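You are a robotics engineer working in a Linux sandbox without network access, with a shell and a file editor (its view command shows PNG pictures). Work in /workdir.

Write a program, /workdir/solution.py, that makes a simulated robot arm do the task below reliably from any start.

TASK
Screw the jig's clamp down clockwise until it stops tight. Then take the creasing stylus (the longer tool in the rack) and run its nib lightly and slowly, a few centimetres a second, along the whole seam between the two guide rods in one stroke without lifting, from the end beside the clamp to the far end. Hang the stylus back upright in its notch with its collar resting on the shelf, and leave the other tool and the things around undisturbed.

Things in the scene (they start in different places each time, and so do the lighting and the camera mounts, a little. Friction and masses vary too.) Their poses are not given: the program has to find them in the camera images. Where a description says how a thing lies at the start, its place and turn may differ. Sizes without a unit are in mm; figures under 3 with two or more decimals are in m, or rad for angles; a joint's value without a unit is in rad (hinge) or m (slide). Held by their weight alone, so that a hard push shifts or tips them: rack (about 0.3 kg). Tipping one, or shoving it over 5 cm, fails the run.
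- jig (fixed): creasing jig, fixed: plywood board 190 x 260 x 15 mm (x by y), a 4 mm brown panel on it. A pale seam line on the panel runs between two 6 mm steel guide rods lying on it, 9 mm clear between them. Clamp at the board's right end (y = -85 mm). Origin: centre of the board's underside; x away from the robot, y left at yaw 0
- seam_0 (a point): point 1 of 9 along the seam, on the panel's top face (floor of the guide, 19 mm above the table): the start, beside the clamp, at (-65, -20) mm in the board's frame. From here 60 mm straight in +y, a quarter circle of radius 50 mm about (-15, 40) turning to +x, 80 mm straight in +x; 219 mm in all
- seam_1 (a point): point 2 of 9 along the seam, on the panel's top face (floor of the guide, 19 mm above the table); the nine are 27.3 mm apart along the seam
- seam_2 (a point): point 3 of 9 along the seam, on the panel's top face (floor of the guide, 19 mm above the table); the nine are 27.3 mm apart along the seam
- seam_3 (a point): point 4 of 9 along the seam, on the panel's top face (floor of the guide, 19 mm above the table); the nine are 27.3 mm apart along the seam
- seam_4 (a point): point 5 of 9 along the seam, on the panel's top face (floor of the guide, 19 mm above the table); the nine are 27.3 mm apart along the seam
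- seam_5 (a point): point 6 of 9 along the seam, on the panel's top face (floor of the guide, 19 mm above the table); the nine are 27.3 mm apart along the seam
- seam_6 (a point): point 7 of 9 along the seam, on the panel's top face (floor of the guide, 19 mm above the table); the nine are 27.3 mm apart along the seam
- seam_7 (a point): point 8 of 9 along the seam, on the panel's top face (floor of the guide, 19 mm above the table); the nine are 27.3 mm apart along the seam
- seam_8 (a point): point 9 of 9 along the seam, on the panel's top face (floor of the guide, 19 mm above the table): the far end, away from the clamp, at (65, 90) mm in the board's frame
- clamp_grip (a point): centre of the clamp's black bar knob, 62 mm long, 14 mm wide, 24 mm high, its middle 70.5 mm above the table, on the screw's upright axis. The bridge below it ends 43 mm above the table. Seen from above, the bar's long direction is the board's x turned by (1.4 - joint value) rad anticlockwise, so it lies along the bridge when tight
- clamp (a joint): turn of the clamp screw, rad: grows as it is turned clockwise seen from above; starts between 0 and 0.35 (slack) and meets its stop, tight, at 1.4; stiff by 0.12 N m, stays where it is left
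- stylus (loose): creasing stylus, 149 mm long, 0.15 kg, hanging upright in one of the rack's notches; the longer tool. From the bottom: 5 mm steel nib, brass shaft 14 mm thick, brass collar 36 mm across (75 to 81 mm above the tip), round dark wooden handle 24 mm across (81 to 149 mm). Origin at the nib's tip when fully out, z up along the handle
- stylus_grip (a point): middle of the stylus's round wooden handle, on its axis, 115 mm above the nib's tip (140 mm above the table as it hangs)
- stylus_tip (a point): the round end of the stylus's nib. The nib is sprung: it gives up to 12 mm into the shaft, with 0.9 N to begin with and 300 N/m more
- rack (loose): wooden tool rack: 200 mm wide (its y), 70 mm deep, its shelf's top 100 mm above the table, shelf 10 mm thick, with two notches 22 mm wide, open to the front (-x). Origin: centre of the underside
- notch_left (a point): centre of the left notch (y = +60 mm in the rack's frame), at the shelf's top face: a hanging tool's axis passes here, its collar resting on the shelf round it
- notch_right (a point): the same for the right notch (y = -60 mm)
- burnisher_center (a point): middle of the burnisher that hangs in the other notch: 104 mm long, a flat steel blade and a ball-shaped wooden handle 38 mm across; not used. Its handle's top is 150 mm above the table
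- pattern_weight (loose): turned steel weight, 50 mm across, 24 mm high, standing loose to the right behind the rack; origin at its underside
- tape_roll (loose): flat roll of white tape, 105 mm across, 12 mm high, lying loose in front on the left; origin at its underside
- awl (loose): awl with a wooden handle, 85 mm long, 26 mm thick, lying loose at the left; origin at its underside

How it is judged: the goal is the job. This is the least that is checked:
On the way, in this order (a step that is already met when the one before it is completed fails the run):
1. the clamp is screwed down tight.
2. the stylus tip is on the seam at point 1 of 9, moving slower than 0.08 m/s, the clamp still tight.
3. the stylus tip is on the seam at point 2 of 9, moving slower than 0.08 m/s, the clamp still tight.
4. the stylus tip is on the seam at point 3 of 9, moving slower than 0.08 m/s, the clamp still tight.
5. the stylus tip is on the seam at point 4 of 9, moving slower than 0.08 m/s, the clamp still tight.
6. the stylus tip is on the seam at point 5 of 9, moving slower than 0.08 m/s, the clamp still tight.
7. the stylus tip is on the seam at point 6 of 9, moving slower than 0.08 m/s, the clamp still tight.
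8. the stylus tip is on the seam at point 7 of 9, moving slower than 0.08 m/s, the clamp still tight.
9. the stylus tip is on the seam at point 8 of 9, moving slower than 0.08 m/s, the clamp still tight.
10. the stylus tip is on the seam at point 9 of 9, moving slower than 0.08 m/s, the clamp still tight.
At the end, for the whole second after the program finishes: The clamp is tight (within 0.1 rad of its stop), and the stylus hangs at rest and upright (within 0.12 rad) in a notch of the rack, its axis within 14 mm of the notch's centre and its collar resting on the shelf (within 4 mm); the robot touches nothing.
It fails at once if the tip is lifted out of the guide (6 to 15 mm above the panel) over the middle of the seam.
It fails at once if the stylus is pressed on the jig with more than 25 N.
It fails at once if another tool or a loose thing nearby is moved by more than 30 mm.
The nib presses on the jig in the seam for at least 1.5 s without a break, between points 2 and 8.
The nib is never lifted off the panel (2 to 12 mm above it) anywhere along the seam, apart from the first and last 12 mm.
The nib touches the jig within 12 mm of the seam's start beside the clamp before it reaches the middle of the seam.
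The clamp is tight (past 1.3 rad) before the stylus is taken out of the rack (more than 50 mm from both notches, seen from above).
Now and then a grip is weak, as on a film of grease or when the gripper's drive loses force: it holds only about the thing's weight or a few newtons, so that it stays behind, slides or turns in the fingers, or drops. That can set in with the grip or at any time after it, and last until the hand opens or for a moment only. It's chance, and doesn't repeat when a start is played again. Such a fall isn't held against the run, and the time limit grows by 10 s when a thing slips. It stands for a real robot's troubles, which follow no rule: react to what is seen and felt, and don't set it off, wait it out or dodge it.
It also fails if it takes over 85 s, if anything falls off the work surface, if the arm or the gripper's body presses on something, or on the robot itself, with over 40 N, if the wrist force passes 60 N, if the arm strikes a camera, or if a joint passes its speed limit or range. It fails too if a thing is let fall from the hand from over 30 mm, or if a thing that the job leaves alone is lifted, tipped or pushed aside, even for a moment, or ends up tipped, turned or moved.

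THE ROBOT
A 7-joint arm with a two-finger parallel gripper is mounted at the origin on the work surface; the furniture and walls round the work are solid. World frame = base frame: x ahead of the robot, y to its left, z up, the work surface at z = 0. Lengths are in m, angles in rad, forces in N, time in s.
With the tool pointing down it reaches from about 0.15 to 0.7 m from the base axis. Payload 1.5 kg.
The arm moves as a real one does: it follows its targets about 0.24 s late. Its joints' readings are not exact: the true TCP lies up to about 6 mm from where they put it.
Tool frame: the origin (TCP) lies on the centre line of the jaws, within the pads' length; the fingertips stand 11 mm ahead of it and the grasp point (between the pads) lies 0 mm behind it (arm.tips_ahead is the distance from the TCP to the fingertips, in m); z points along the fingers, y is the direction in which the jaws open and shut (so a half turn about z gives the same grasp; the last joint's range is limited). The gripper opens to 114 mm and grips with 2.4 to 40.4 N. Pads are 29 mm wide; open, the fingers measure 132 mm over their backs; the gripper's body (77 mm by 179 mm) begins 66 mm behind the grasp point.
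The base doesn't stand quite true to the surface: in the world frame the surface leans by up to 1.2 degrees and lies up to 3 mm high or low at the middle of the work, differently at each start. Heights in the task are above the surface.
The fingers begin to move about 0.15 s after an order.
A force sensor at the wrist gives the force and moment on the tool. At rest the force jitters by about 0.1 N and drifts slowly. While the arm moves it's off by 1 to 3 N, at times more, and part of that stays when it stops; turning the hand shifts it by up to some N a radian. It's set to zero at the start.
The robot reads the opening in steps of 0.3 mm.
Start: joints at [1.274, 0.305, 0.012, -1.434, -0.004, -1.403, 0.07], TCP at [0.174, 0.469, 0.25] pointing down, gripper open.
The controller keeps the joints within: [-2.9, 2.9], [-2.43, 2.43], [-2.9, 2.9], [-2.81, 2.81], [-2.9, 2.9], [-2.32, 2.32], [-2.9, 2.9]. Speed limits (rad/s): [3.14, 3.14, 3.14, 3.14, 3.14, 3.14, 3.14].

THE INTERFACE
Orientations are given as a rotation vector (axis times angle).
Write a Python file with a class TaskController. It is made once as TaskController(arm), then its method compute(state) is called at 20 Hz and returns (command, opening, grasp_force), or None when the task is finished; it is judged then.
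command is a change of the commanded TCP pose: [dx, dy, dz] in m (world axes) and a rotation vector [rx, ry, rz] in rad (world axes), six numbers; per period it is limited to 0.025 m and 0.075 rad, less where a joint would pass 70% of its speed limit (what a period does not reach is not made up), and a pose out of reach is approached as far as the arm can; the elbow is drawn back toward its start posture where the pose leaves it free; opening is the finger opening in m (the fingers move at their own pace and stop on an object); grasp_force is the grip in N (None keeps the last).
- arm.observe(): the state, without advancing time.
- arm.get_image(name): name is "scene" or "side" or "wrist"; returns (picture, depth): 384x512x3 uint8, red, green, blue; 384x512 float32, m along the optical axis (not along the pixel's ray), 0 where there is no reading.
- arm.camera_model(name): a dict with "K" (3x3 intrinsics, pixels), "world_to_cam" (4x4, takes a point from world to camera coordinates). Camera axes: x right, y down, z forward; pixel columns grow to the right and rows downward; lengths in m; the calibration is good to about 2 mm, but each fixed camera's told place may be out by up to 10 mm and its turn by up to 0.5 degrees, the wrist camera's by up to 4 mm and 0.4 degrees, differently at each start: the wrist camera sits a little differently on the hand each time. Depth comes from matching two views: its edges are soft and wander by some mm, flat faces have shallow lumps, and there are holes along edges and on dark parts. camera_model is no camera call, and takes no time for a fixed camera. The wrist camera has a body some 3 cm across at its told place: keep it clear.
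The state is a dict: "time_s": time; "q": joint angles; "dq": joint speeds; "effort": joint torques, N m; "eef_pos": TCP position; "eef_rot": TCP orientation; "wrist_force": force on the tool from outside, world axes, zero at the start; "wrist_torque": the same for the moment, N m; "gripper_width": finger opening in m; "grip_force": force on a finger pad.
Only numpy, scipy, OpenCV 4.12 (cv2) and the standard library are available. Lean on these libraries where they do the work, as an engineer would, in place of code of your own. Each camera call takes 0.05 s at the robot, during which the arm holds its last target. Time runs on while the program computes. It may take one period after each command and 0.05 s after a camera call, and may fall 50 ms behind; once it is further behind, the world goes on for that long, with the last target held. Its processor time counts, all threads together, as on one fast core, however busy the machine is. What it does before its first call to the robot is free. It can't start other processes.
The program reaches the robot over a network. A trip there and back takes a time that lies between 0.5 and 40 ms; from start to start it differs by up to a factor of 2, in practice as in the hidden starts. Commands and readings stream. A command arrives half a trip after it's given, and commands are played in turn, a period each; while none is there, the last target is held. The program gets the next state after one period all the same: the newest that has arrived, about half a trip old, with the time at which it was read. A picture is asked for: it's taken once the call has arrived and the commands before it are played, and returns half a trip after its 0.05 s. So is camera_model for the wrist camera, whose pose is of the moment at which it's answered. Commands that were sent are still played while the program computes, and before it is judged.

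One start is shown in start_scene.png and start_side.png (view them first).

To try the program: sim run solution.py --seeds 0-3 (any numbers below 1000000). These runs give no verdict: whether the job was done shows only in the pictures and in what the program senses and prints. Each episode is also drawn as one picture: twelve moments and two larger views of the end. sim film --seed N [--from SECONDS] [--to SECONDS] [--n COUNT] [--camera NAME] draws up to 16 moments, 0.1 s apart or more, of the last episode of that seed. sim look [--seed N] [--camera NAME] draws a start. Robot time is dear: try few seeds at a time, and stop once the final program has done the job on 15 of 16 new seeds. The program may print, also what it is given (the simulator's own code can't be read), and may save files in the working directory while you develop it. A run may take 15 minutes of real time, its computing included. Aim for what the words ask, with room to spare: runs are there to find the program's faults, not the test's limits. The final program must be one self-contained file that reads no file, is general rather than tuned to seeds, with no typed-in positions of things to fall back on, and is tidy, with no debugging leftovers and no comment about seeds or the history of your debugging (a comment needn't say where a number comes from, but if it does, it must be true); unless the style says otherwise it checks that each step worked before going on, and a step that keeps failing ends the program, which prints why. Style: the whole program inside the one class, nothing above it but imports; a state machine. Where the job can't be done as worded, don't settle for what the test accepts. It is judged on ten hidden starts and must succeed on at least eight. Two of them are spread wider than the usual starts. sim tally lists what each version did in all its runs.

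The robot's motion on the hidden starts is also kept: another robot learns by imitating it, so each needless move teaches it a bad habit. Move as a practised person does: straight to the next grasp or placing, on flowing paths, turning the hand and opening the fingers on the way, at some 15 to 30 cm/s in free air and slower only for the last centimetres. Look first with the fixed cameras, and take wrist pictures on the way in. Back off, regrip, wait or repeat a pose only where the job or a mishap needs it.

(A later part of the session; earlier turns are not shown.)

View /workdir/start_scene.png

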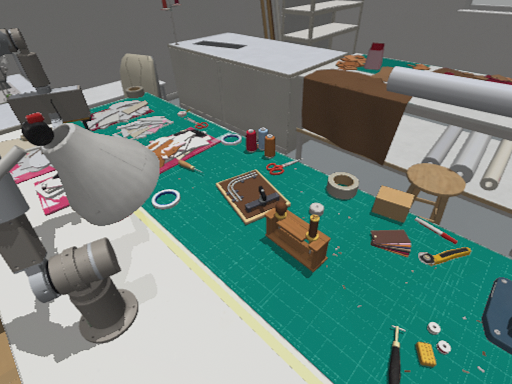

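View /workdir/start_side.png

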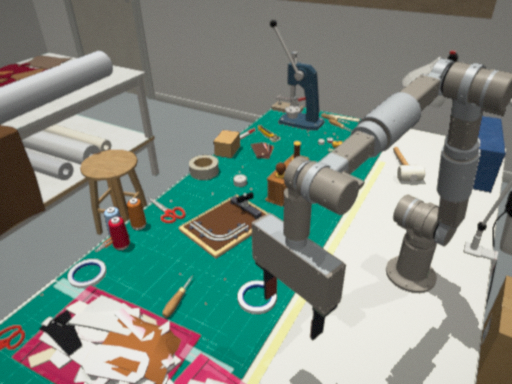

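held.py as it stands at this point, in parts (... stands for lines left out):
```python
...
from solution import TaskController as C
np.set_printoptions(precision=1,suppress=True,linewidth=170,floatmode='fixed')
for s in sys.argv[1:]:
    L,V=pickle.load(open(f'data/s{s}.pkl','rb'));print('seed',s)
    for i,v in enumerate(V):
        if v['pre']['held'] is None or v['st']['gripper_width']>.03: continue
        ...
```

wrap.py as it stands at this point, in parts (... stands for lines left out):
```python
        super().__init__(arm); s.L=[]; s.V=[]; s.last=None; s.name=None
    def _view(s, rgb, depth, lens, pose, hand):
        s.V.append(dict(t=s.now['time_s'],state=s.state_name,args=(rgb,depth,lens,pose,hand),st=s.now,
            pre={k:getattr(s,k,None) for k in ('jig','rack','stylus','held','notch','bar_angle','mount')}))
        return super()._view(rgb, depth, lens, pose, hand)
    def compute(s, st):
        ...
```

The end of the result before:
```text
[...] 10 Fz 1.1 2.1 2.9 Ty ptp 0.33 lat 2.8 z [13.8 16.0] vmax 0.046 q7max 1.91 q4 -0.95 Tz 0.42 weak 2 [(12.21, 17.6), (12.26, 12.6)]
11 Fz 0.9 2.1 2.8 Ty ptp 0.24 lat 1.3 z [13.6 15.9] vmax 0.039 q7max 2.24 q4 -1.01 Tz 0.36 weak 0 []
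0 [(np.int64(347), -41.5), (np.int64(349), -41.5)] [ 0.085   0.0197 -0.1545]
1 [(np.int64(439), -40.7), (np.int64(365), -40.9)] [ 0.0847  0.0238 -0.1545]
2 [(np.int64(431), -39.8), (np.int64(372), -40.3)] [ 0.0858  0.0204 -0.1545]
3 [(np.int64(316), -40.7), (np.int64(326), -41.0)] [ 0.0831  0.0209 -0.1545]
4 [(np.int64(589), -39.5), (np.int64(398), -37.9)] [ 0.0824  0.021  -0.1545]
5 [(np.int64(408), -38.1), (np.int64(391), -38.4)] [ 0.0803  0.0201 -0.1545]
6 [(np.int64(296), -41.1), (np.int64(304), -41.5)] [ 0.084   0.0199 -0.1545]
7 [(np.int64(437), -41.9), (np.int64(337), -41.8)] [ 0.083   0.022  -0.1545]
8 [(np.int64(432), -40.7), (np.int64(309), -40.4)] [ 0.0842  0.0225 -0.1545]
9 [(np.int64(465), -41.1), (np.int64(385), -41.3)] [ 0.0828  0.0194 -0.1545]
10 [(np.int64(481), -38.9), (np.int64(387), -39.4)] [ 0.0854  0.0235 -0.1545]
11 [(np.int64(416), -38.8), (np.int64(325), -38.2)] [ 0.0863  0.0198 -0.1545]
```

```bash
cd /workdir; cat > st.py <<'E'
import pickle,numpy as np,sys,cv2
from solution import TaskController as C
c=C(None);rows=[]
for s in sys.argv[1:]:
    L,V=pickle.load(open(f'data/s{s}.pkl','rb'))
    S=[l for l in L if l['state']=='stroke' and l['held'] is not None];J=S[0]['jig']
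    al=np.arange(-.01,.23,.0002);P,tn=c._seam(al);o=np.full((240,900,3),255,'u1')
    for y in (-2,0,2):cv2.line(o,(0,120-y*25),(900,120-y*25),(200,200,200))
    def lat(p):
        i=np.linalg.norm(p[:2]-P,axis=1).argmin();return (p[:2]-P[i])@[np.cos(tn[i]),-np.sin(tn[i])]*1e3
    cur=[]
    for l in S:
        h=c._hand(l['st']);p=(np.linalg.inv(l['jig'])@h@l['held'])[:3,3];p0=(np.linalg.inv(J)@h@l['held'])[:3,3]
        cur.append([lat(p),lat(p0),(l['st']['wrist_torque']-S[0]['st']['wrist_torque'])@h[:3,1]*10,l['st']['wrist_force'][2]-S[0]['st']['wrist_force'][2]])
    cur=np.array(cur)
    for k,col in enumerate(((0,0,255),(255,0,0),(0,160,0),(0,0,0))):
        cv2.polylines(o,[np.c_[np.arange(len(cur))*5,120-cur[:,k]*25].astype('i4')],False,col)
    cv2.putText(o,s,(5,20),0,.7,0)
    ims=[cv2.resize(np.clip(v['args'][0][170:230,205:265,::-1]*1.5,0,255).astype('u1'),(120,120),interpolation=cv2.INTER_CUBIC) for v in V if v['state']=='stroke']
    ims=(ims+[ims[0]*0]*10)[:10]
    rows.append(np.hstack([o,cv2.resize(np.vstack([np.hstack(ims[:5]),np.hstack(ims[5:])]),(600,240))]))
cv2.imwrite('o1.png',np.vstack(rows))
E
python st.py 2 3 6 7 10 4
```

View /workdir/o1.png

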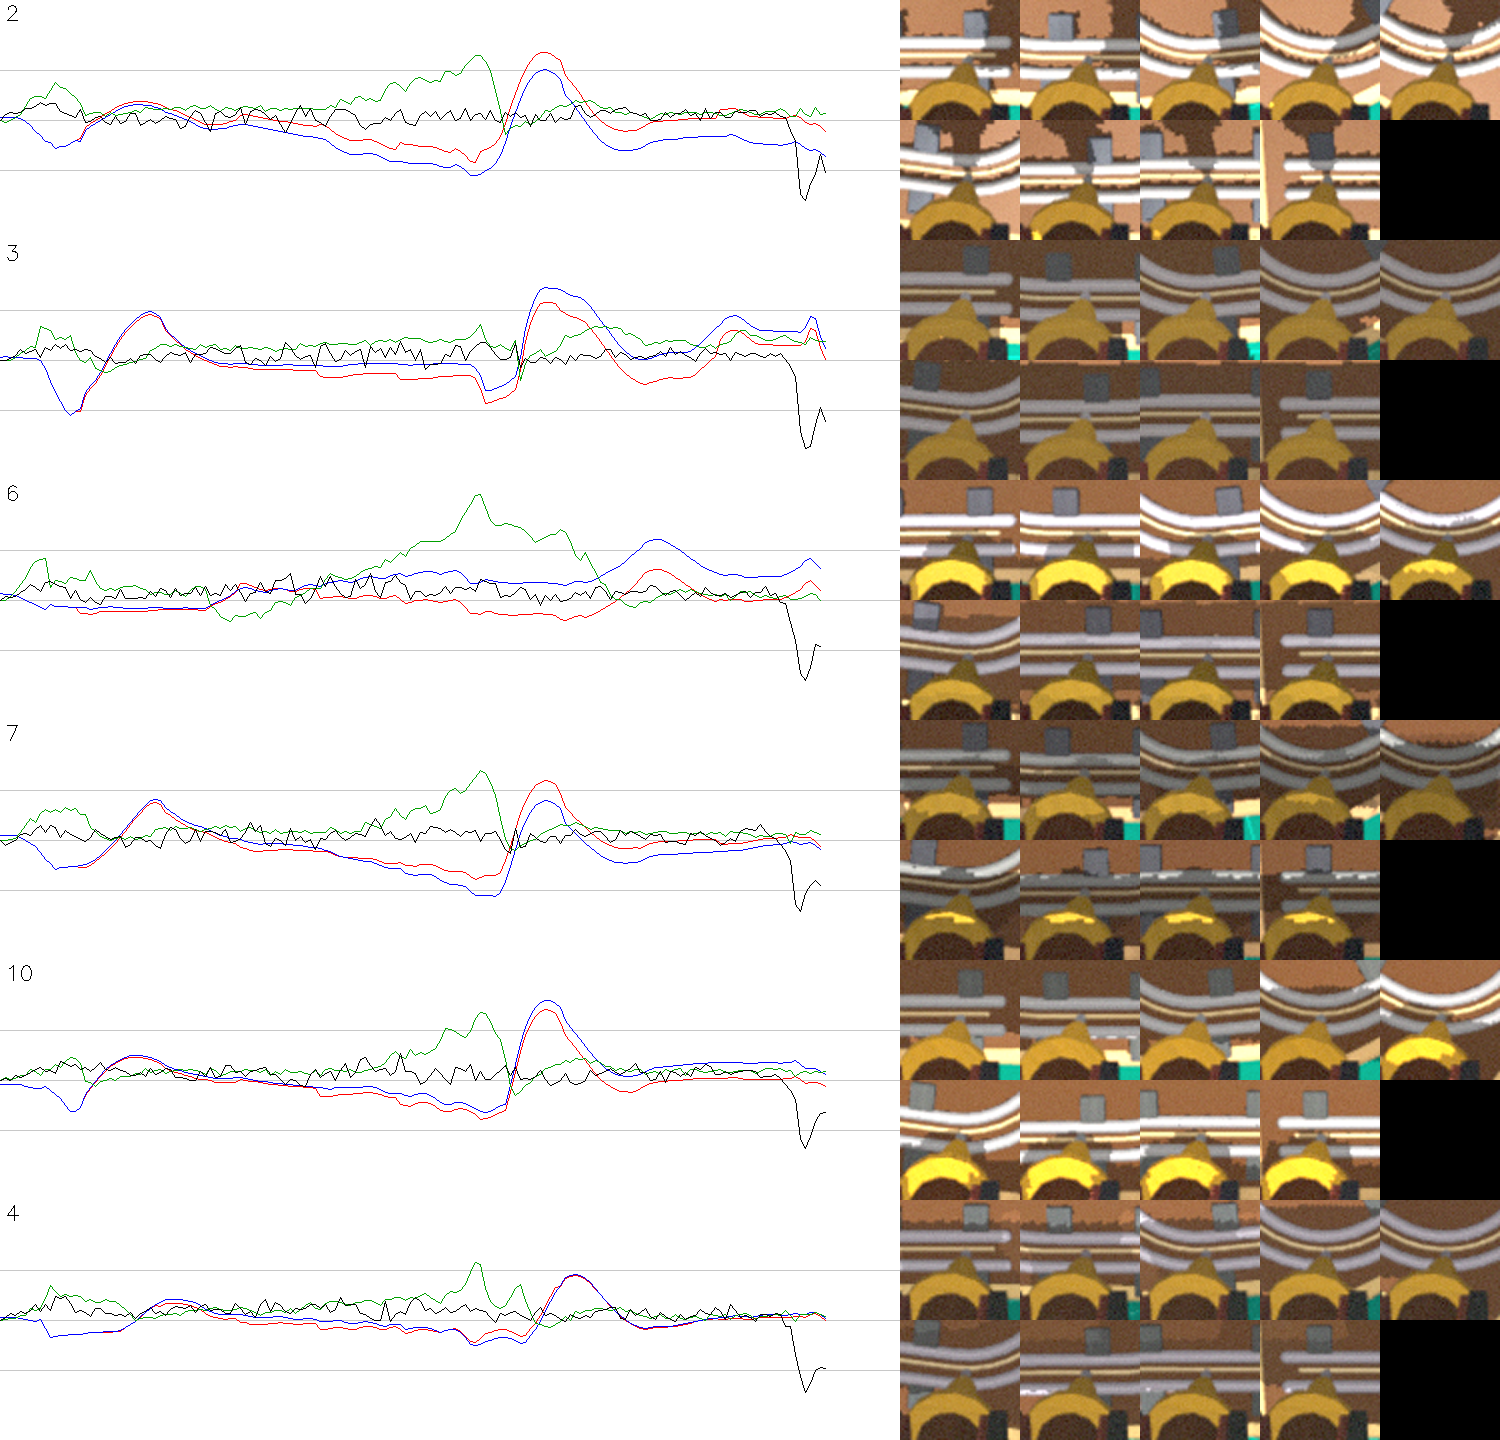

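```bash
cd /workdir; cp solution.py v1.py; cat > solution.py <<'E'
from collections import deque
from types import SimpleNamespace

import cv2
import numpy as np
from scipy.optimize import least_squares, minimize
from scipy.spatial.transform import Rotation


class TaskController:
    """Tighten the jig's clamp, crease the seam with the stylus and hang the stylus back.

    A state machine. Each state is a generator that yields one step of the hand per period
    and returns the name of the next state:

        survey > grip_knob > turn_knob > grip_stylus > lift_stylus > land_nib > stroke
               > lift_nib > carry_back > lower_stylus > done

    A stylus that has slipped badly is hung back and gripped anew; one that has dropped goes
    through find_stylus > pick_up > carry_back. Poses are 4x4 matrices in the world frame.
    """

    # The arm
    PERIOD = 0.05
    DELAY, LAG = 0.155, 0.108                       # dead time and time constant of its response
    SCALE = np.array([1, 1, 1, 0.2, 0.2, 0.2])      # weighs a turn against a distance
    TRAVEL, ACCEL = 0.25, 0.6
    SHOULDER = np.array([0.0, 0.0, 0.2])
    ARM_REACH, HAND_LENGTH = 0.78, 0.308            # shoulder to wrist, wrist to TCP
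    DOWN = np.diag([1.0, -1.0, -1.0, 1.0])
    PAD_SIDE, PAD_REAR = 0.0145, -0.040             # edges of a pad in the hand's x and z
    OPENING = 0.055
    KNOB_FORCE, STYLUS_FORCE = 20.0, 35.0

    # The jig, in the board's frame
    BOARD = (0.19, 0.26)
    PANEL_TOP = 0.019
    SEAM_LENGTH = 0.06 + 0.025 * np.pi + 0.08
    KNOB_GRIP = np.array([0.0, -0.085, 0.076])      # high enough for the fingertips to stay on the bar
    KNOB_TOP = 0.0825
    SLACK_ANGLE = 1.4 - 0.35 / 2                    # middle of the range in which the bar starts

    # The stylus, with heights above its tip, and the rack
    COLLAR, LENGTH = 0.075, 0.149
    STYLUS_PARTS = ((0.006, 0.015, 0.075), (0.017, 0.075, 0.081), (0.0112, 0.081, 0.149))  # radius, from, to
    GRIP_HEIGHT = 0.105
    SHELF, SHELF_TOP = (0.07, 0.2), 0.100
    HANGING = SHELF_TOP - COLLAR                    # height of the tip in the rack
    CARRY_HEIGHT = 0.118                            # of the tip: clears the shelf and the clamp

    STROKE_SPEED = 0.03
    NIB_PRESS = 0.004                               # about 2 N on the nib's spring
    MAX_RETRIES = 3

    class Abort(Exception):
        """The job cannot go on; the message says why."""

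    def __init__(self, arm):
        self.arm = arm
        self.state_name = "survey"
        self.running = None
        self.retries = {}
        self.now = None                     # newest reading of the robot
        self.target = None                  # pose the hand is to take
        self.velocity = np.zeros(6)
        self.recent = deque(maxlen=20)      # (time, step) of the latest steps
        self.servo = True                   # whether the following error is taken out
        self.opening, self.grip = self.OPENING, self.KNOB_FORCE
        self.free_force = np.zeros(3)       # wrist force just before the fingers closed
        self.mount = self.lens = None       # wrist camera: pose in the hand's frame, intrinsics
        self.jig = self.rack = self.stylus = None
        self.notch_y = None                 # of the stylus's notch in the rack's frame
        self.bar_angle = self.SLACK_ANGLE   # of the knob, anticlockwise from tight
        self.seat = None                    # of the held stylus: (offset aside, grip height, pitch)
        self.press = self.NIB_PRESS
        self.creased = False

    def compute(self, state):
        self.now = state
        if self.target is None:
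            self.target = self._hand(state)
        try:
            if self.seat is not None and state["gripper_width"] < 0.01:
                self.seat = self.running = None
                self.state_name = self._retry("find_stylus", "the stylus has left the fingers")
            while self.state_name != "done":
                if self.running is None:
                    self.running = getattr(self, "_state_" + self.state_name)()
                try:
                    return self._command(next(self.running)), self.opening, self.grip
                except StopIteration as finished:
                    self.state_name, self.running = finished.value, None
            print("Done: clamp tight, seam creased, stylus hung back")
        except self.Abort as reason:
            print(f"Stopped in state {self.state_name}: {reason}")
        return None

    def _retry(self, state_name, reason):
        """Report a mishap and name the state that deals with it; give up if it keeps coming."""
        self.retries[reason] = self.retries.get(reason, 0) + 1
        if self.retries[reason] > self.MAX_RETRIES:
            raise self.Abort(f"{reason} ({self.retries[reason]} times)")
        print(f"{self.now['time_s']:.1f} s: {reason}; going to {state_name}")
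        return state_name

    # ------------------------------------------------------------------ states: the clamp

    def _state_survey(self):
        """Find the jig and the rack roughly, and calibrate the wrist camera."""
        found = self._survey(self._look("scene")) or self._survey(self._look("side"))
        calibrated = self._calibrate_wrist_camera()
        yield np.zeros(6)
        if not found:
            return self._retry("survey", "jig, rack or stylus not seen")
        return "grip_knob" if calibrated else self._retry("survey", "finger pads not seen")

    def _state_grip_knob(self):
        self.grip = self.KNOB_FORCE
        yield from self._move(self._at_knob(0.09), passing=0.02, end_speed=0.08)
        view = self._look()
        if not (self._see_jig(view, search=0.027) or self._see_jig(view, search=0.06)):
            return self._retry("grip_knob", "jig not seen from the hand")
        self._see_knob(view)
        yield from self._move(self._at_knob(0.03), 0.12, passing=0.005, end_speed=0.06)
        view = self._look()
        if not (self._see_jig(view) and self._see_knob(view)):
            return self._retry("grip_knob", "knob not seen")
        if (yield from self._move(self._at_knob(0.0), 0.08, guard=10.0)):
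            yield from self._settle(0.006)
            if (yield from self._close(0.014)):
                return "turn_knob"
        yield from self._let_go()
        return self._retry("grip_knob", "no firm grip on the knob")

    def _state_turn_knob(self):
        """Turn clockwise until the stop is felt, giving way to forces off the screw's axis."""
        rate = 0.0
        while self.bar_angle > -0.3 and self.now["gripper_width"] < 0.019:
            if self.bar_angle < 0.1 and self.now["wrist_torque"][2] > 0.3:
                break
            rate = min(rate + 0.15, 1.1, np.sqrt(max(4.0 * (self.bar_angle - 0.01), 0.12 ** 2)))
            self.bar_angle -= rate * self.PERIOD
            push = self.now["wrist_force"] - self.free_force
            yield np.r_[2e-5 * (push - np.clip(push, -2.0, 2.0)), -rate * self.PERIOD * self.jig[:3, 2]]
        yield from self._let_go()
        yield from self._move(self._at_knob(0.09), passing=0.02, end_speed=0.1)
        view = self._look()
        if self._see_jig(view) and self._see_knob(view) and abs(self.bar_angle) < 0.07:
            return "grip_stylus"
        return self._retry("grip_knob", "the clamp is not tight")

    # ------------------------------------------------------------------ states: the stylus

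    def _state_grip_stylus(self):
        self.opening, self.grip = self.OPENING, self.STYLUS_FORCE
        yield from self._rise(0.205)
        yield from self._move(self._at_handle(0.095, before=0.015), passing=0.012, end_speed=0.05)
        self._see_rack(self._look())
        yield from self._move(self._at_handle(0.055, before=0.005), 0.1, passing=0.005, end_speed=0.06)
        view = self._look()
        if not (self._see_rack(view) and self._see_hanging(view)):
            return self._retry("grip_stylus", "stylus not seen in the rack")
        if (yield from self._move(self._at_handle(0.0), 0.12, guard=8.0)):
            yield from self._settle(0.004)
            if (yield from self._close(0.024)):
                self._take_stylus()
                return "lift_stylus"
        yield from self._let_go()
        return self._retry("grip_stylus", "no firm grip on the stylus")

    def _state_lift_stylus(self):
        """Draw the stylus up out of its notch, into which it can still sink back if it slips."""
        yield from self._move(self._at_handle(0.008), 0.04, passing=0.002, end_speed=0.04)
        for goal in (self._at_handle(0.045), self._in_notch(self.CARRY_HEIGHT)):
            yield from self._move(goal, 0.15, passing=0.005, end_speed=0.08)
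            if self._see_seat(self._look()) > 0.005 or self._grip_is_weak():
                return self._retry("lower_stylus", "the stylus slips as it is lifted")
        return "land_nib"

    def _state_land_nib(self):
        """Set the nib down between the rods at the start of the seam, and feel it press."""
        yield from self._carry(self._on_seam(0.0, self.CARRY_HEIGHT - self.PANEL_TOP))
        self._see_work()
        if self.seat[1] > self.GRIP_HEIGHT + 0.02 or abs(self.seat[2]) > 0.2:
            return self._retry("carry_back", "the stylus has slipped too far to crease with")
        yield from self._move(self._on_seam(0.0, 0.025), 0.15, passing=0.003, end_speed=0.04)
        self._see_work()
        yield from self._move(self._on_seam(0.0, 0.011), 0.04, end_speed=0.015)
        yield from self._settle(0.004)
        if not self._see_work():
            return self._retry("land_nib", "seam not seen")
        free = self.now["wrist_force"][2]
        for self.press in (self.NIB_PRESS, self.NIB_PRESS + 0.002):
            yield from self._move(self._on_seam(0.0, -self.press), 0.018, guard=8.0)
            yield from self._settle(0.001)
            load = self.now["wrist_force"][2] - free
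            if load > 1.0:
                break
        if 1.0 < load < 3.6:
            return "stroke"
        yield from self._move(self._on_seam(0.0, 0.03), 0.1, passing=0.01)
        return self._retry("land_nib", "the nib did not land on the seam")

    def _state_stroke(self):
        """One even stroke, kept on the seam by a wrist picture every few centimetres."""
        along, speed, pictured = 0.0, 0.0, 0.0
        resting = self.now["wrist_force"]
        while along < self.SEAM_LENGTH:
            speed = min(speed + 0.004, self.STROKE_SPEED)
            along = min(along + speed * self.PERIOD, self.SEAM_LENGTH)
            step = self._gap(self._on_seam(along, -self.press), self.target)
            yield step * min(1.0, 0.003 / (np.linalg.norm(step[:3]) + 1e-9))
            if np.linalg.norm(self.now["wrist_force"] - resting) > 14.0:
                yield from self._move(self._on_seam(along, 0.05), 0.1, passing=0.01)
                return self._retry("land_nib", "the nib jammed in the guide")
            if along > pictured + 0.024:
                pictured = along
                self._see_work()
        yield from self._move(self._on_seam(along, -self.press), self.STROKE_SPEED)
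        yield from self._settle(0.0015)
        self.creased = True
        return "lift_nib"

    def _state_lift_nib(self):
        """Lift off at the far end; a slipping stylus is stood on its nib and gripped afresh."""
        if not self._grip_is_weak():
            yield from self._move(self._on_seam(self.SEAM_LENGTH, 0.022), 0.08, passing=0.003, end_speed=0.08)
            if self._see_seat(self._look()) < 0.005:
                yield from self._move(self._on_seam(self.SEAM_LENGTH, 0.095), 0.2, passing=0.02, end_speed=0.15)
                return "carry_back"
            yield from self._move(self._on_seam(self.SEAM_LENGTH, -0.002), 0.08, guard=6.0)
            yield from self._settle(0.002)
        next_state = self._retry("lift_nib", "the grip on the standing stylus is weak")
        self.opening = 0.034
        yield from (np.zeros(6) for _ in range(2))
        self.opening = 0.0
        yield from (np.zeros(6) for _ in range(10))
        self._see_seat(self._look())
        return next_state

    def _state_carry_back(self):
        self._see_seat(self._look())
        goal = self._in_notch(self.CARRY_HEIGHT)
        if abs(self.seat[2]) > 0.35:
            yield from self._swing_to(goal)
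        else:
            yield from self._carry(goal)
        return "lower_stylus"

    def _state_lower_stylus(self):
        """Let the stylus down through its notch onto its collar, let go and check on it."""
        tip = np.linalg.solve(self.rack, self.target @ self._seated(self.seat))[2, 3]
        in_notch = tip < self.SHELF_TOP
        if not in_notch:
            yield from self._move(self._in_notch(self.CARRY_HEIGHT - 0.004), end_speed=0.02)
        yield from self._settle(0.008)
        view = self._look()
        self._see_seat(view)
        self._see_rack(view)
        if not in_notch and not (yield from self._move(self._in_notch(0.08), 0.045, 0.003, 0.045, guard=6.0)):
            yield from self._move(self._in_notch(self.CARRY_HEIGHT), 0.1)
            return self._retry("lower_stylus", "the stylus missed its notch")
        if (yield from self._move(self._in_notch(self.HANGING + 0.008), 0.1, 0.002, 0.025, guard=6.0)):
            yield from self._move(self._in_notch(self.HANGING), 0.025, guard=6.0)
        yield from self._settle(0.0015)
        if np.linalg.solve(self.rack, self._hand(self.now) @ self._seated(self.seat))[2, 3] > self.HANGING + 0.015:
            yield from self._move(self._in_notch(self.CARRY_HEIGHT), 0.1)
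            return self._retry("lower_stylus", "the stylus sticks in its notch")
        yield from self._let_go()
        yield from self._move(self.target @ self._pose([0, 0, -0.085]), 0.2, end_speed=0.03)
        yield from self._settle(0.02)
        view = self._look()
        self._see_rack(view)
        if self._see_hanging(view):
            return "done" if self.creased else "grip_stylus"
        return self._retry("find_stylus", "the stylus is not seen hanging")

    # ------------------------------------------------------------------ states: a dropped stylus

    def _state_find_stylus(self):
        """Look down from here, then over the rack and over the jig."""
        self.opening, self.servo = 0.1, True
        yield from self._rise(0.24)
        for place in (self.target, self.rack, self.jig):
            spot = place[:2, 3] * min(1.0, 0.6 / np.linalg.norm(place[:2, 3]))
            yield from self._move(self._pose([*spot, 0.28], np.arctan2(spot[1], spot[0])) @ self.DOWN)
            yield from self._settle(0.005)
            view = self._look()
            self._see_rack(view)
            if self._see_hanging(view):
                return "done" if self.creased else "grip_stylus"
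            if self._see_lying(view):
                return "pick_up"
        return self._retry("find_stylus", "the dropped stylus is not seen")

    def _state_pick_up(self):
        """Grip the lying stylus with a leaning hand, so that it can be brought upright."""
        self.opening, self.grip = self.OPENING, self.STYLUS_FORCE
        pitch = self._choose_pitch(self._look())
        for back in (0.11, 0.05):
            yield from self._move(self._at_lying(pitch) @ self._pose([0, 0, -back]), 0.2)
            yield from self._settle(0.005)
            before = self.stylus
            if not self._see_lying(self._look()) and back > 0.1:
                return self._retry("find_stylus", "the lying stylus is lost from view")
        if np.linalg.norm(self.stylus[:3, 3] - before[:3, 3]) > 0.012:
            return self._retry("pick_up", "the stylus is still rolling")
        yield from self._move(self._at_lying(pitch), 0.04, guard=8.0)
        yield from self._settle(0.002)
        if not (yield from self._close(0.024)):
            yield from self._let_go()
            return self._retry("find_stylus", "no firm grip on the lying stylus")
        self.stylus = self._rolled(pitch)
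        self._take_stylus()
        yield from self._rise(0.23, 0.15)
        return "carry_back"

    # ------------------------------------------------------------------ poses of the hand

    def _at_knob(self, above):
        return self.jig @ self._pose(self.KNOB_GRIP + [0, 0, above], self.bar_angle) @ self.DOWN

    def _at_handle(self, above, before=0.0):
        return self.stylus @ self._pose([-before, 0, self.GRIP_HEIGHT + above]) @ self.DOWN

    def _in_notch(self, tip_height):
        """A hand that has to lean far does so to the front and away from the other tool."""
        pitch = self.seat[2]
        yaw = np.copysign(np.pi / 3, self.notch_y) * (2 if pitch > 0 else -1) if abs(pitch) > 0.35 else 0.0
        return self.rack @ self._pose([0, self.notch_y, tip_height], yaw) @ np.linalg.inv(self._seated(self.seat))

    def _on_seam(self, along, above):
        """The jaws stay in line with the seam, so that drag cannot swing the stylus in them."""
        point, _ = self._seam(along)
        turn = self._seam(along + np.linspace(-0.015, 0.015, 15))[1].mean()
        return self.jig @ self._pose([*point, self.PANEL_TOP + above], -turn) @ np.linalg.inv(self._seated(self.seat))

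    def _at_lying(self, pitch):
        """On the handle of the lying stylus, a little high so that the fingertips clear the ground."""
        return self._pose([0, 0, 0.006]) @ self._rolled(pitch) @ np.linalg.inv(self._seated([0, 0.112, pitch]))

    def _rolled(self, pitch):
        """The lying stylus's frame, rolled so that a hand at this pitch is above it with level jaws."""
        axis = self.stylus[:3, 2]
        level = np.cross(axis, [0, 0, np.sign(pitch)])
        level /= np.linalg.norm(level)
        frame = self.stylus.copy()
        frame[:3, 0], frame[:3, 1] = np.cross(level, axis), level
        return frame

    def _choose_pitch(self, view):
        """The grip on the lying stylus that is within reach and leaves the hand the most room."""
        def cost(pitch):
            hand = self._at_lying(pitch)
            wrist = hand[:3, 3] - self.HAND_LENGTH * hand[:3, 2] - self.SHOULDER
            x, y, z = self._local(view, hand)
            body = (abs(x) < 0.05) & (abs(y) < 0.1) & (z < -0.055)
            camera = (abs(x - 0.075) < 0.04) & (abs(y - 0.02) < 0.035) & (z < -0.12)
            blocked = np.sum((body | camera) & (view.points[..., 2] < 0.19)) > 60
            awkward = not 0.3 < np.linalg.norm(wrist) < self.ARM_REACH or abs(self._twist(hand)) > 2.3
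            return 10 * awkward + 5 * blocked + 4 * abs(pitch) + 0.5 * abs(self._twist(hand))

        return min((0.95, -0.95, 1.2, -1.2, 1.45, -1.45), key=cost)

    @staticmethod
    def _twist(hand):
        """How far the hand is turned about the vertical from facing away from the base."""
        return np.angle(1j * (hand[0, 1] + 1j * hand[1, 1]) / (hand[0, 3] + 1j * hand[1, 3]))

    def _seated(self, seat):
        """The stylus in the hand's frame. The jaws centre it and leave it three freedoms."""
        aside, height, pitch = seat
        turn = self._shifted(np.eye(4), np.array([0, 0, 0, 0, pitch, 0]))
        return turn @ self.DOWN @ self._pose([-aside, 0, -height])

    @staticmethod
    def _seam(along):
        """Point of the seam in the board's frame, and the angle it has turned through."""
        turn = np.clip((along - 0.06) / 0.05, 0, np.pi / 2)
        x = -0.015 - 0.05 * np.cos(turn) + np.maximum(along - 0.06 - 0.025 * np.pi, 0)
        y = 0.04 + 0.05 * np.sin(turn) + np.minimum(along - 0.06, 0)
        return np.stack([x, y], -1), turn

    # ------------------------------------------------------------------ motion

    def _command(self, step):
        """Advance the target by a step, and take out the error that the arm's lag does not explain."""
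        pending = np.zeros(6)
        for time, earlier in self.recent:
            pending += earlier * np.exp(-max(self.now["time_s"] - time - self.DELAY, 0) / self.LAG)
        error = self._gap(self.target, self._hand(self.now)) - pending
        gain = 0.12 * self.servo / (1 + (np.linalg.norm(pending * self.SCALE) / 0.025) ** 2)
        self.recent.append((self.now["time_s"], step))
        self.velocity = step * self.SCALE / self.PERIOD
        self.target = self._shifted(self.target, step)
        return step + gain * np.clip(error, -0.02, 0.02)

    def _move(self, goal, speed=TRAVEL, passing=0.0, end_speed=0.0, guard=np.inf):
        """Steer to a pose, handing over to the next move `passing` short of it.

        False if the wrist force changed by more than `guard`; the hand then stops where it is.
        """
        force = self.now["wrist_force"]
        while np.linalg.norm(self.now["wrist_force"] - force) < guard:
            gap = self._gap(goal, self.target) * self.SCALE
            distance = np.linalg.norm(gap)
            if distance <= max(passing, 1e-5):
                return True
            pace = min(speed, np.sqrt(end_speed ** 2 + self.ACCEL * distance), distance / self.PERIOD)
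            change = gap / distance * pace - self.velocity
            change *= min(1, 1.5 * self.ACCEL * self.PERIOD / (np.linalg.norm(change) + 1e-9))
            yield (self.velocity + change) * self.PERIOD / self.SCALE
        back = self._gap(self._hand(self.now), self.target)
        yield from (back / 2, back / 2, np.zeros(6))
        return False

    def _rise(self, height, speed=TRAVEL):
        goal = self.target.copy()
        goal[2, 3] = max(goal[2, 3], height)
        yield from self._move(goal, speed, passing=0.03, end_speed=0.15)

    def _carry(self, goal):
        """Carry the upright stylus across, swinging round the other tool if that is in the way."""
        other = self._apply(self.rack, np.array([0, -self.notch_y, 0]))[:2]
        start, end = ((pose @ self._seated(self.seat))[:2, 3] for pose in (self.target, goal))
        way = end - start
        share = np.clip((other - start) @ way / (way @ way + 1e-9), 0, 1)
        aside = start + share * way - other
        if np.linalg.norm(aside) < 0.05:
            across = np.array([way[1], -way[0]]) / np.linalg.norm(way)
            across *= np.sign(across @ (aside if np.linalg.norm(aside) > 0.015 else -other))
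            via = self._shifted(self.target, share * self._gap(goal, self.target))
            via[:2, 3] += 0.06 * across - aside
            via[2, 3] = goal[2, 3]
            yield from self._move(via, passing=0.03, end_speed=self.TRAVEL)
        yield from self._move(goal, passing=0.02, end_speed=0.08)

    def _swing_to(self, goal):
        """Bring a slanting stylus upright high above the table, the hand passing through the vertical."""
        spot = (self.target[:2, 3] + goal[:2, 3]) / 2
        spot *= min(1.0, 0.58 / np.linalg.norm(spot))
        yaw = np.arctan2(spot[1], spot[0]) + (self._twist(self.target) + self._twist(goal)) / 2
        yield from self._move(self._pose([*spot, 0.3], yaw) @ self.DOWN, 0.18, passing=0.02, end_speed=0.1)
        yield from self._move(self._pose([0, 0, 0.05]) @ goal, 0.18, passing=0.01)

    def _settle(self, within):
        """Let the lagging hand catch up with its target."""
        for _ in range(20):
            if np.linalg.norm(self._gap(self.target, self._hand(self.now))[:3]) < within:
                return
            yield np.zeros(6)

    # ------------------------------------------------------------------ fingers

    def _close(self, width):
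        """Close the fingers; true if they hold something of this width firmly."""
        self.free_force, self.opening = self.now["wrist_force"], 0.0
        for _ in range(20):
            before = self.now["gripper_width"]
            yield np.zeros(6)
            self.servo = self.now["gripper_width"] > width + 0.025
            if before < width + 0.008 and before - self.now["gripper_width"] < 0.0005 and not self._grip_is_weak():
                return abs(self.now["gripper_width"] - width) < 0.004
        return False

    def _grip_is_weak(self):
        return self.now["grip_force"] < 0.5 * self.grip

    def _take_stylus(self):
        """Note how the stylus that has just been gripped sits in the fingers."""
        hand = np.linalg.solve(self.stylus, self._hand(self.now))
        self.seat = np.array([hand[0, 3], hand[2, 3], np.arctan2(-hand[0, 2], -hand[2, 2])])
        self.servo = True

    def _let_go(self):
        self.opening, self.seat = self.OPENING, None
        clear = min(self.now["gripper_width"] + 0.012, self.OPENING - 0.002)
        for _ in range(30):
            yield np.zeros(6)
            if self.now["gripper_width"] > clear:
                self.servo = True
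                return
        raise self.Abort("the fingers do not open")

    # ------------------------------------------------------------------ pictures

    def _look(self, camera="wrist"):
        """Take a picture; the hand's pose for it is that of one period before it came back."""
        rgb, depth = self.arm.get_image(camera)
        before, self.now = self.now, self.arm.observe()
        elapsed = max(self.now["time_s"] - before["time_s"], self.PERIOD)
        hand = self._hand(self.now)
        hand = self._shifted(hand, self._gap(self._hand(before), hand) * self.PERIOD / elapsed)
        if camera == "wrist" and self.mount is not None:
            return self._view(rgb, depth, self.lens, hand @ self.mount, hand)
        model = self.arm.camera_model(camera)
        return self._view(rgb, depth, model["K"], np.linalg.inv(model["world_to_cam"]), hand)

    def _view(self, rgb, depth, lens, pose, hand):
        """A picture together with its camera's pose and the world point of every pixel."""
        rows, columns = np.indices(depth.shape, dtype=np.float32)
        rays = cv2.merge([columns * depth, rows * depth, depth])
        points = cv2.transform(rays, np.c_[pose[:3, :3] @ np.linalg.inv(lens), pose[:3, 3]])
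        points[depth <= 0] = np.nan
        red, green, blue = cv2.split(rgb.astype(np.float32) + 2)
        return SimpleNamespace(red=red, green=green, blue=blue, depth=depth, points=points,
                               warm=(red > 1.1 * green) & (green > blue), mat=green > 1.4 * red,
                               lens=lens, pose=pose, hand=hand)

    @staticmethod
    def _local(view, frame):
        """The x, y and z of every pixel in a frame."""
        return cv2.split(cv2.transform(view.points, np.linalg.inv(frame)[:3]))

    def _sample(self, view, picture, points):
        """The picture's values where these world points appear in it."""
        pixels = self._apply(np.linalg.inv(view.pose), points) @ view.lens.T
        pixels = (pixels[..., :2] / pixels[..., 2:]).astype(np.float32)
        values = cv2.remap(picture, pixels.reshape(-1, pixels.shape[-2], 2), None, cv2.INTER_LINEAR)
        return values.reshape(points.shape[:-1])

    def _shown(self, view, points):
        """Which world points are in the picture with nothing standing in front of them."""
        nearest = cv2.erode(np.where(view.depth > 0, view.depth, np.float32(9)), np.ones((7, 7)))
        seen = self._sample(view, nearest, points)
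        return (seen > self._apply(np.linalg.inv(view.pose), points)[..., 2] - 0.02) & (seen < 2)

    def _calibrate_wrist_camera(self):
        """Correct the camera's told place on the hand by where it sees the finger pads."""
        self.mount = None
        view = self._look()
        x, y, z = self._local(view, view.hand)
        half = self.now["gripper_width"] / 2
        along = (z > -0.033) & (z < -0.005)
        faces = [y[along & (abs(x) < 0.009) & (abs(y - side * half) < 0.007)] for side in (-1, 1)]
        if min(map(len, faces)) < 20:
            return False
        middle = np.mean([np.median(face) for face in faces])
        outward = abs(y - middle) - half
        side = x[along & (abs(outward - 0.004) < 0.002) & (abs(x - self.PAD_SIDE) < 0.009)]
        rear = z[(abs(x) < 0.01) & (abs(outward - 0.0015) < 0.0007) & (abs(z - self.PAD_REAR) < 0.007)]
        if min(len(side), len(rear)) < 20:
            return False
        self.mount, self.lens = np.linalg.solve(view.hand, view.pose), view.lens
        self.mount[:3, 3] -= [np.median(side) - self.PAD_SIDE, middle, np.median(rear) - self.PAD_REAR]
        return True

    def _table(self, view, frame, radius=0.45):
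        """The frame, laid flat on the mat round it as this picture shows it."""
        points = view.points[::4, ::4][view.mat[::4, ::4]]
        points = points[(abs(points[:, 2]) < 0.04) & (np.linalg.norm(points - frame[:3, 3], axis=1) < radius)]
        if len(points) < 200:
            return frame
        terms = np.c_[points[:, :2], np.ones(len(points))]
        flat = np.ones(len(points), bool)
        for _ in range(4):
            plane = np.linalg.lstsq(terms[flat], points[flat, 2], rcond=None)[0]
            miss = abs(terms @ plane - points[:, 2])
            flat = miss <= 3 * np.median(miss)
        frame = self._aligned(frame, np.array([-plane[0], -plane[1], 1.0]))
        frame[2, 3] = plane @ [frame[0, 3], frame[1, 3], 1]
        return frame

    # ------------------------------------------------------------------ finding the jig and the rack

    def _survey(self, view):
        """Rough poses of the jig, the rack and the stylus from a fixed camera."""
        table = self._table(view, np.eye(4), radius=0.85)
        x, y, z = self._local(view, table)
        jig = self._find_slab(x, y, view.warm & (z > 0.006) & (z < 0.035), view.mat, self.BOARD)
        rack = self._find_slab(x, y, view.warm & (abs(z - self.SHELF_TOP) < 0.012), z < 0.05, self.SHELF)
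        if jig is None or rack is None:
            return False
        self.jig, self.rack = table @ jig, table @ rack
        x, y, z = self._local(view, self.rack)
        tallest = (abs(x) < 0.05) & (abs(y) < 0.1) & (z > 0.158) & (z < 0.19)
        if tallest.sum() < 5:
            return False
        self.notch_y = np.copysign(0.06, np.median(y[tallest]))
        self.stylus = self._hanging_pose()
        return True

    def _find_slab(self, x, y, on, off, size):
        """The rectangle of this size, seen from above, that covers most of `on` and least of `off`."""
        cell = 0.005
        edges = np.arange(0.15, 0.9, cell), np.arange(-0.7, 0.7, cell)
        on, off = (np.histogram2d(x[mask], y[mask], edges)[0] > 0 for mask in (on, off))
        votes = np.where(on, 1, -1 * off).astype(np.float32)
        along, across = np.mgrid[-33:34, -33:34] * cell
        best, pose = 0.3, None
        for yaw in np.arange(-0.8, 0.81, 0.05):
            turned = (along + 1j * across) * np.exp(-1j * yaw)
            inside = np.minimum(size[0] / 2 - abs(turned.real), size[1] / 2 - abs(turned.imag))
            kernel = np.clip(inside / cell + 0.5, 0, 1).astype(np.float32)
            scores = cv2.filter2D(votes, -1, kernel / kernel.sum(), borderType=cv2.BORDER_CONSTANT)
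            _, score, _, (column, row) = cv2.minMaxLoc(scores)
            if score > best:
                best, pose = score, self._pose([edges[0][row] + cell / 2, edges[1][column] + cell / 2, 0], yaw)
        return pose

    def _see_jig(self, view, search=0.0):
        """Refine the jig's pose on its two grey guide rods."""
        jig = self._table(view, self.jig)
        steel = np.clip((view.blue / view.red - 0.6) / 0.3, 0, 1) * ~view.mat * (view.red > 40)
        centre, turn = self._seam(np.arange(0.0, self.SEAM_LENGTH, 0.004))
        offsets = np.arange(-0.013, 0.0131, 0.001)
        profile = np.clip((0.003 - abs(abs(offsets) - 0.0075)) / 0.001, -1, 1) * (abs(offsets) > 0.0015)
        model = centre[:, None] + offsets[:, None] * np.stack([np.cos(turn), -np.sin(turn)], -1)[:, None]
        model = np.dstack([model, np.full(model.shape[:2], self.PANEL_TOP + 0.003)])
        shown = self._shown(view, self._apply(jig, model)).all(axis=1)
        if min(np.sum(shown & (turn < 0.7)), np.sum(shown & (turn > 0.9))) < 4:
            return False
        jig, score = self._match(view, steel, jig, model[shown].reshape(-1, 3), np.tile(profile, shown.sum()), search)
        if score < 0.4:
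            return False
        self.jig = jig
        return True

    def _match(self, view, feature, frame, model, weights, search):
        """Slide and turn a frame until its weighted model points best fit a feature picture."""
        feature = cv2.GaussianBlur(feature.astype(np.float32), (0, 0), 0.8)

        def moved(shift):
            return frame @ self._pose([shift[0], shift[1], 0], 10 * shift[2])

        def cost(shift):
            return -self._sample(view, feature, self._apply(moved(shift), model)) @ weights

        start, best = np.zeros(3), -np.inf
        if search:
            steps = np.arange(-search, search + 1e-6, 0.003)
            grid = np.stack(np.meshgrid(steps, steps, [0.0]), -1).reshape(-1, 3)
            for turn in steps[abs(steps) < search / 2.9]:
                points = self._apply(moved([0, 0, turn]), model[::4]) + (grid @ frame[:3, :3].T)[:, None]
                scores = self._sample(view, feature, points) @ weights[::4]
                if scores.max() > best:
                    best, start = scores.max(), grid[scores.argmax()] + [0, 0, turn]
        simplex = start + np.vstack([np.zeros(3), 0.0015 * np.eye(3)])
        fit = minimize(cost, start, method="Nelder-Mead",
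                       options={"initial_simplex": simplex, "xatol": 5e-5, "fatol": np.inf})
        return moved(fit.x), -fit.fun / weights[weights > 0].sum()

    def _see_knob(self, view):
        """Read the bar's angle from the long axis of its top face."""
        x, y, z = self._local(view, self.jig @ self._pose([*self.KNOB_GRIP[:2], self.KNOB_TOP]))
        bar = (x + 1j * y)[(abs(z) < 0.004) & (abs(np.hypot(x, y) - 0.022) < 0.012)]
        if len(bar) < 40:
            return False
        angle = np.angle(np.sum((bar - bar.mean()) ** 2)) / 2
        self.bar_angle = (angle + 0.7) % np.pi - 0.7
        return True

    def _see_rack(self, view):
        """Refine the rack's pose on the outline of its shelf."""
        rack = self._table(view, self.rack)
        x, y, z = self._local(view, rack)
        shelf = view.warm & (abs(z - self.SHELF_TOP) < 0.004) & (abs(x) < 0.08) & (abs(y) < 0.14)
        shelf = cv2.morphologyEx(shelf.astype(np.uint8), cv2.MORPH_OPEN, np.ones((3, 3))) > 0
        if shelf.sum() < 500:
            return False
        centre, sides, degrees = cv2.minAreaRect(np.c_[x[shelf], y[shelf]])
        if np.abs(np.sort(sides) - self.SHELF).max() > 0.006:
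            return False
        self.rack = rack @ self._pose([*centre, 0], np.radians((degrees + 45) % 90 - 45))
        self.stylus = self._hanging_pose()
        return True

    # ------------------------------------------------------------------ finding the stylus

    def _hanging_pose(self):
        return self.rack @ self._pose([0, self.notch_y, self.HANGING])

    def _see_hanging(self, view):
        """True if the stylus's top is where it belongs over its notch; refines its pose."""
        x, y, z = self._local(view, self._hanging_pose())
        top = view.warm & (np.hypot(x, y) < 0.03) & (abs(z - self.LENGTH) < 0.0035)
        if top.sum() < 60:
            return False
        top &= z > np.median(z[top]) - 0.001
        offset = [np.median(x[top]), np.median(y[top]), 0]
        self.stylus = self._hanging_pose() @ self._pose(offset)
        return np.linalg.norm(offset) < 0.012

    def _see_work(self):
        """Refresh the stylus's seat and the jig's pose from one picture."""
        view = self._look()
        self._see_seat(view)
        return self._see_jig(view)

    def _see_seat(self, view):
        """Measure how the stylus sits in the fingers; returns how far its tip has slipped."""
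        x, y, z = self._local(view, view.hand)
        near = view.warm & (abs(y) < 0.008) & (z > -0.062) & (np.hypot(x, z) < 0.075)
        near &= self._local(view, self.rack)[2] > self.SHELF_TOP + 0.004
        points = np.c_[x[near], y[near], z[near]]
        points = points[::len(points) // 400 + 1]
        if len(points) < 50:
            return np.inf

        def misfit(seat):
            return self._off_stylus(self._apply(np.linalg.inv(self._seated(seat)), points))

        seat, share = self._fit(misfit, self.seat, [1, 1, 20])
        if share < 0.85:
            shifts = np.mgrid[-0.015:0.016:0.003, 0:1, 0.085:0.16:0.004].reshape(3, -1, 1).transpose(1, 2, 0)
            pitches = self.seat[2] + np.arange(-1.2, 1.21, 0.06)
            offs = [self._off_stylus(points[::6] @ self._seated([0, 0, pitch])[:3, :3] + shifts) for pitch in pitches]
            costs = np.minimum(np.abs(offs), 0.003).sum(axis=2)
            row, column = np.unravel_index(costs.argmin(), costs.shape)
            seat, share = self._fit(misfit, [*shifts[column, 0, ::2], pitches[row]], [1, 1, 20])
        if share < 0.6:
            return np.inf
        slip = np.linalg.norm(self._seated(seat)[:3, 3] - self._seated(self.seat)[:3, 3])
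        self.seat = seat if slip > 0.0025 else 0.65 * self.seat + 0.35 * seat
        return slip

    def _see_lying(self, view):
        """Find the stylus lying on the table or on the jig."""
        x, y, z = self._local(view, self._table(view, self.jig, radius=0.6))
        floor = self.PANEL_TOP * ((abs(x) < self.BOARD[0] / 2 + 0.003) & (abs(y) < self.BOARD[1] / 2 + 0.003))
        raised = view.warm & (z > floor + 0.005) & (z < 0.09)
        x, y, _ = self._local(view, self.rack)
        raised &= (abs(x) > self.SHELF[0] / 2 + 0.006) | (abs(y) > self.SHELF[1] / 2 + 0.006)
        brass = (view.green > 0.64 * view.red) & (view.blue < 0.45 * view.green)
        _, labels = cv2.connectedComponents(cv2.dilate(raised.astype(np.uint8), np.ones((5, 5))))
        best, found = 0.7, None
        for label in np.flatnonzero(np.bincount(labels[raised], minlength=1) > 150):
            blob = raised & (labels == label)
            points = view.points[blob].astype(float)
            points = points[::len(points) // 400 + 1]
            middle = points.mean(axis=0)
            axis = np.linalg.svd(points - middle, full_matrices=False)[2][0]
            if not 0.085 < np.ptp(points @ axis) < 0.165 or brass[blob].mean() < 0.1:
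                continue
            for axis in (axis, -axis):
                top = middle + axis * np.percentile((points - middle) @ axis, 99) - [0, 0, 0.008]
                start = self._aligned(self._pose(top - self.LENGTH * axis), axis)

                def placed(shift):
                    return start @ self._shifted(np.eye(4), np.r_[shift, 0])

                shift, share = self._fit(lambda shift: self._off_stylus(
                    self._apply(np.linalg.inv(placed(shift)), points)), np.zeros(5), [1, 1, 1, 10, 10], 0.003)
                if share > best:
                    best, found = share, placed(shift)
        if found is not None:
            self.stylus = found
        return found is not None

    def _off_stylus(self, points):
        """Signed distance from the stylus's surface of points given in its frame."""
        radial, height = np.hypot(points[..., 0], points[..., 1]), points[..., 2]
        return np.min([np.maximum(radial - radius, np.maximum(low - height, height - high))
                       for radius, low, high in self.STYLUS_PARTS], axis=0)

    @staticmethod
    def _fit(misfit, start, scale, within=0.0015):
        """Robust least squares: the solution, and the share of the points that it explains."""
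        fit = least_squares(misfit, start, loss="cauchy", f_scale=within / 1.5, x_scale=scale, max_nfev=30)
        return fit.x, np.mean(abs(fit.fun) < within)

    # ------------------------------------------------------------------ geometry

    @staticmethod
    def _pose(position, yaw=0.0):
        cos, sin = np.cos(yaw), np.sin(yaw)
        x, y, z = position
        return np.array([[cos, -sin, 0, x], [sin, cos, 0, y], [0, 0, 1, z], [0, 0, 0, 1]], float)

    @staticmethod
    def _apply(pose, points):
        return points @ pose[:3, :3].T + pose[:3, 3]

    @staticmethod
    def _gap(goal, pose):
        """The step (shift, rotation vector) that takes a pose to the goal."""
        turn = Rotation.from_matrix(goal[:3, :3] @ pose[:3, :3].T).as_rotvec()
        return np.r_[goal[:3, 3] - pose[:3, 3], turn]

    @staticmethod
    def _shifted(pose, step):
        pose = pose.copy()
        pose[:3, :3] = Rotation.from_rotvec(step[3:]).as_matrix() @ pose[:3, :3]
        pose[:3, 3] += step[:3]
        return pose

    def _aligned(self, pose, axis):
        """The pose, tilted the shortest way so that its z lies along the axis."""
        turn = Rotation.align_vectors([axis], [pose[:3, 2]])[0].as_rotvec()
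        return self._shifted(pose, np.r_[0, 0, 0, turn])

    def _hand(self, state):
        return self._shifted(np.eye(4), np.r_[state["eef_pos"], state["eef_rot"]])
E
sed -i "s/'held','notch',/'seat','notch_y',/; s/held=s.held/held=None if s.seat is None else s._seated(s.seat),seat=s.seat/" wrap.py
cat > a.py <<'E'
import pickle,numpy as np,time
from solution import TaskController as C
np.set_printoptions(precision=1,suppress=True,linewidth=200,floatmode='fixed')
yaw=lambda T:np.arctan2(T[1,0],T[0,0])
class Arm:
    def observe(s):return s.st
    def get_image(s,n):return s.v[:2]
    def camera_model(s,n):return dict(K=s.v[2],world_to_cam=np.linalg.inv(s.v[3]))
for s in range(12):
    L,V=pickle.load(open(f'data/s{s}.pkl','rb'));a=Arm();c=C(a);c.now=a.st=V[1]['st']
    t=time.time();ok=c._survey(c._view(*V[0]['args']));t=time.time()-t
    J,R=L[-1]['jig'],L[-1]['rack'];a.v=V[1]['args'];cal=c._calibrate_wrist_camera()
    print(s,ok,'%.2f'%t,(c.jig-J)[:2,3]*1e3,'%.3f'%(yaw(c.jig)-yaw(J)),(c.rack-R)[:2,3]*1e3,'%.3f'%(yaw(c.rack)-yaw(R)),c.notch_y==V[-1]['pre']['notch_y'] if 0 else c.notch_y,cal,c.mount[:3,3]*1e3,end=' ')
    v=c._view(*V[2]['args']);print(c._see_jig(v,.027),end=' ')
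    for w in V[2:]:
        v=c._view(*w['args'])
        if w['state']=='turn_knob':c._see_jig(v);c._see_knob(v);print('bar %.3f'%c.bar_angle,end=' ')
        if w['state']=='grip_stylus' or w['state']=='hang_stylus' and w is not V[-3]:
            print(int(c._see_rack(v)),int(c._see_hanging(v)),(np.linalg.solve(c._hanging_pose(),c.stylus))[:2,3]*1e3,end='|')
    print()
E
python a.py
```

```text
0 True 0.16 [-5.1  2.0] -0.004 [6.9 2.9] -0.017 -0.06 True [  85.0   19.7 -153.4] True bar -0.012 1 1 [ 3.2 -2.6]|1 1 [ 0.5 -0.1]|1 0 [0.0 0.0]|1 1 [ 0.2 -1.1]|
1 True 0.16 [-1.0 -0.9] -0.010 [8.0 1.7] -0.008 0.06 True [  84.7   23.8 -154.0] True bar -0.008 1 0 [0.0 0.0]|1 1 [2.7 7.7]|1 1 [1.0 0.1]|1 0 [0.0 0.0]|1 1 [ 1.1 -0.9]|
2 True 0.15 [-7.7 11.7] 0.006 [ 2.5 13.6] -0.014 -0.06 True [  85.8   20.4 -155.2] True bar -0.026 1 1 [ 1.0 -0.0]|1 1 [-0.3  0.0]|1 0 [-0.0  0.0]|1 1 [ 0.6 -0.6]|
3 True 0.15 [-1.3  7.7] 0.004 [8.2 4.9] -0.023 -0.06 True [  83.1   20.9 -154.0] True bar 0.021 1 1 [ 0.3 -0.1]|1 1 [ 0.6 -0.4]|1 0 [0.0 0.0]|1 1 [-0.5 -1.3]|
4 True 0.15 [-8.9  4.9] 0.007 [-0.5  6.5] 0.023 0.06 True [  82.4   21.0 -157.5] True bar -0.001 0 0 [0.0 0.0]|1 1 [ 0.4 -0.5]|1 0 [ 0.0 -0.0]|1 1 [-0.7 -0.1]|
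5 True 0.15 [ 1.1 11.1] -0.010 [8.3 4.6] -0.004 -0.06 True [  80.3   20.1 -157.1] True bar -0.004 1 1 [-0.4  0.6]|1 1 [0.3 0.3]|1 0 [0.0 0.0]|1 1 [ 1.2 -1.8]|
6 True 0.15 [-2.9  8.7] -0.018 [8.8 8.3] 0.000 -0.06 True [  84.0   19.9 -153.6] True bar -0.002 1 1 [-0.1 -0.3]|1 1 [ 0.5 -0.5]|1 0 [-0.0 -0.0]|1 1 [0.3 0.4]|
7 True 0.15 [-7.8  2.9] 0.022 [-1.3  8.2] 0.040 0.06 True [  83.0   22.0 -153.4] True bar -0.012 0 1 [ 6.0 -9.1]|0 1 [ 4.4 -8.6]|1 0 [0.0 0.0]|1 1 [-0.3 -0.8]|
8 True 0.15 [8.1 3.3] 0.038 [17.5  5.5] 0.019 -0.06 True [  84.2   22.5 -154.2] True bar 0.004 1 1 [ 0.6 -0.3]|1 1 [ 0.6 -0.5]|1 0 [0.0 0.0]|1 1 [-1.2 -0.3]|
9 True 0.15 [-11.0   5.2] 0.031 [-0.5 10.2] 0.026 0.06 True [  82.8   19.4 -153.9] True bar -0.004 1 1 [0.7 0.9]|1 1 [ 0.7 -0.3]|1 0 [0.0 0.0]|1 1 [ 1.5 -1.0]|
Traceback (most recent call last):
  File "/workdir/a.py", line 13, in <module>
    print(s,ok,'%.2f'%t,(c.jig-J)[:2,3]*1e3,'%.3f'%(yaw(c.jig)-yaw(J)),(c.rack-R)[:2,3]*1e3,'%.3f'%(yaw(c.rack)-yaw(R)),c.notch_y==V[-1]['pre']['notch_y'] if 0 else c.notch_y,cal,c.mount[:3,3]*1e3,end=' ')
                         ~~~~~^~
TypeError: unsupported operand type(s) for -: 'NoneType' and 'float'
```

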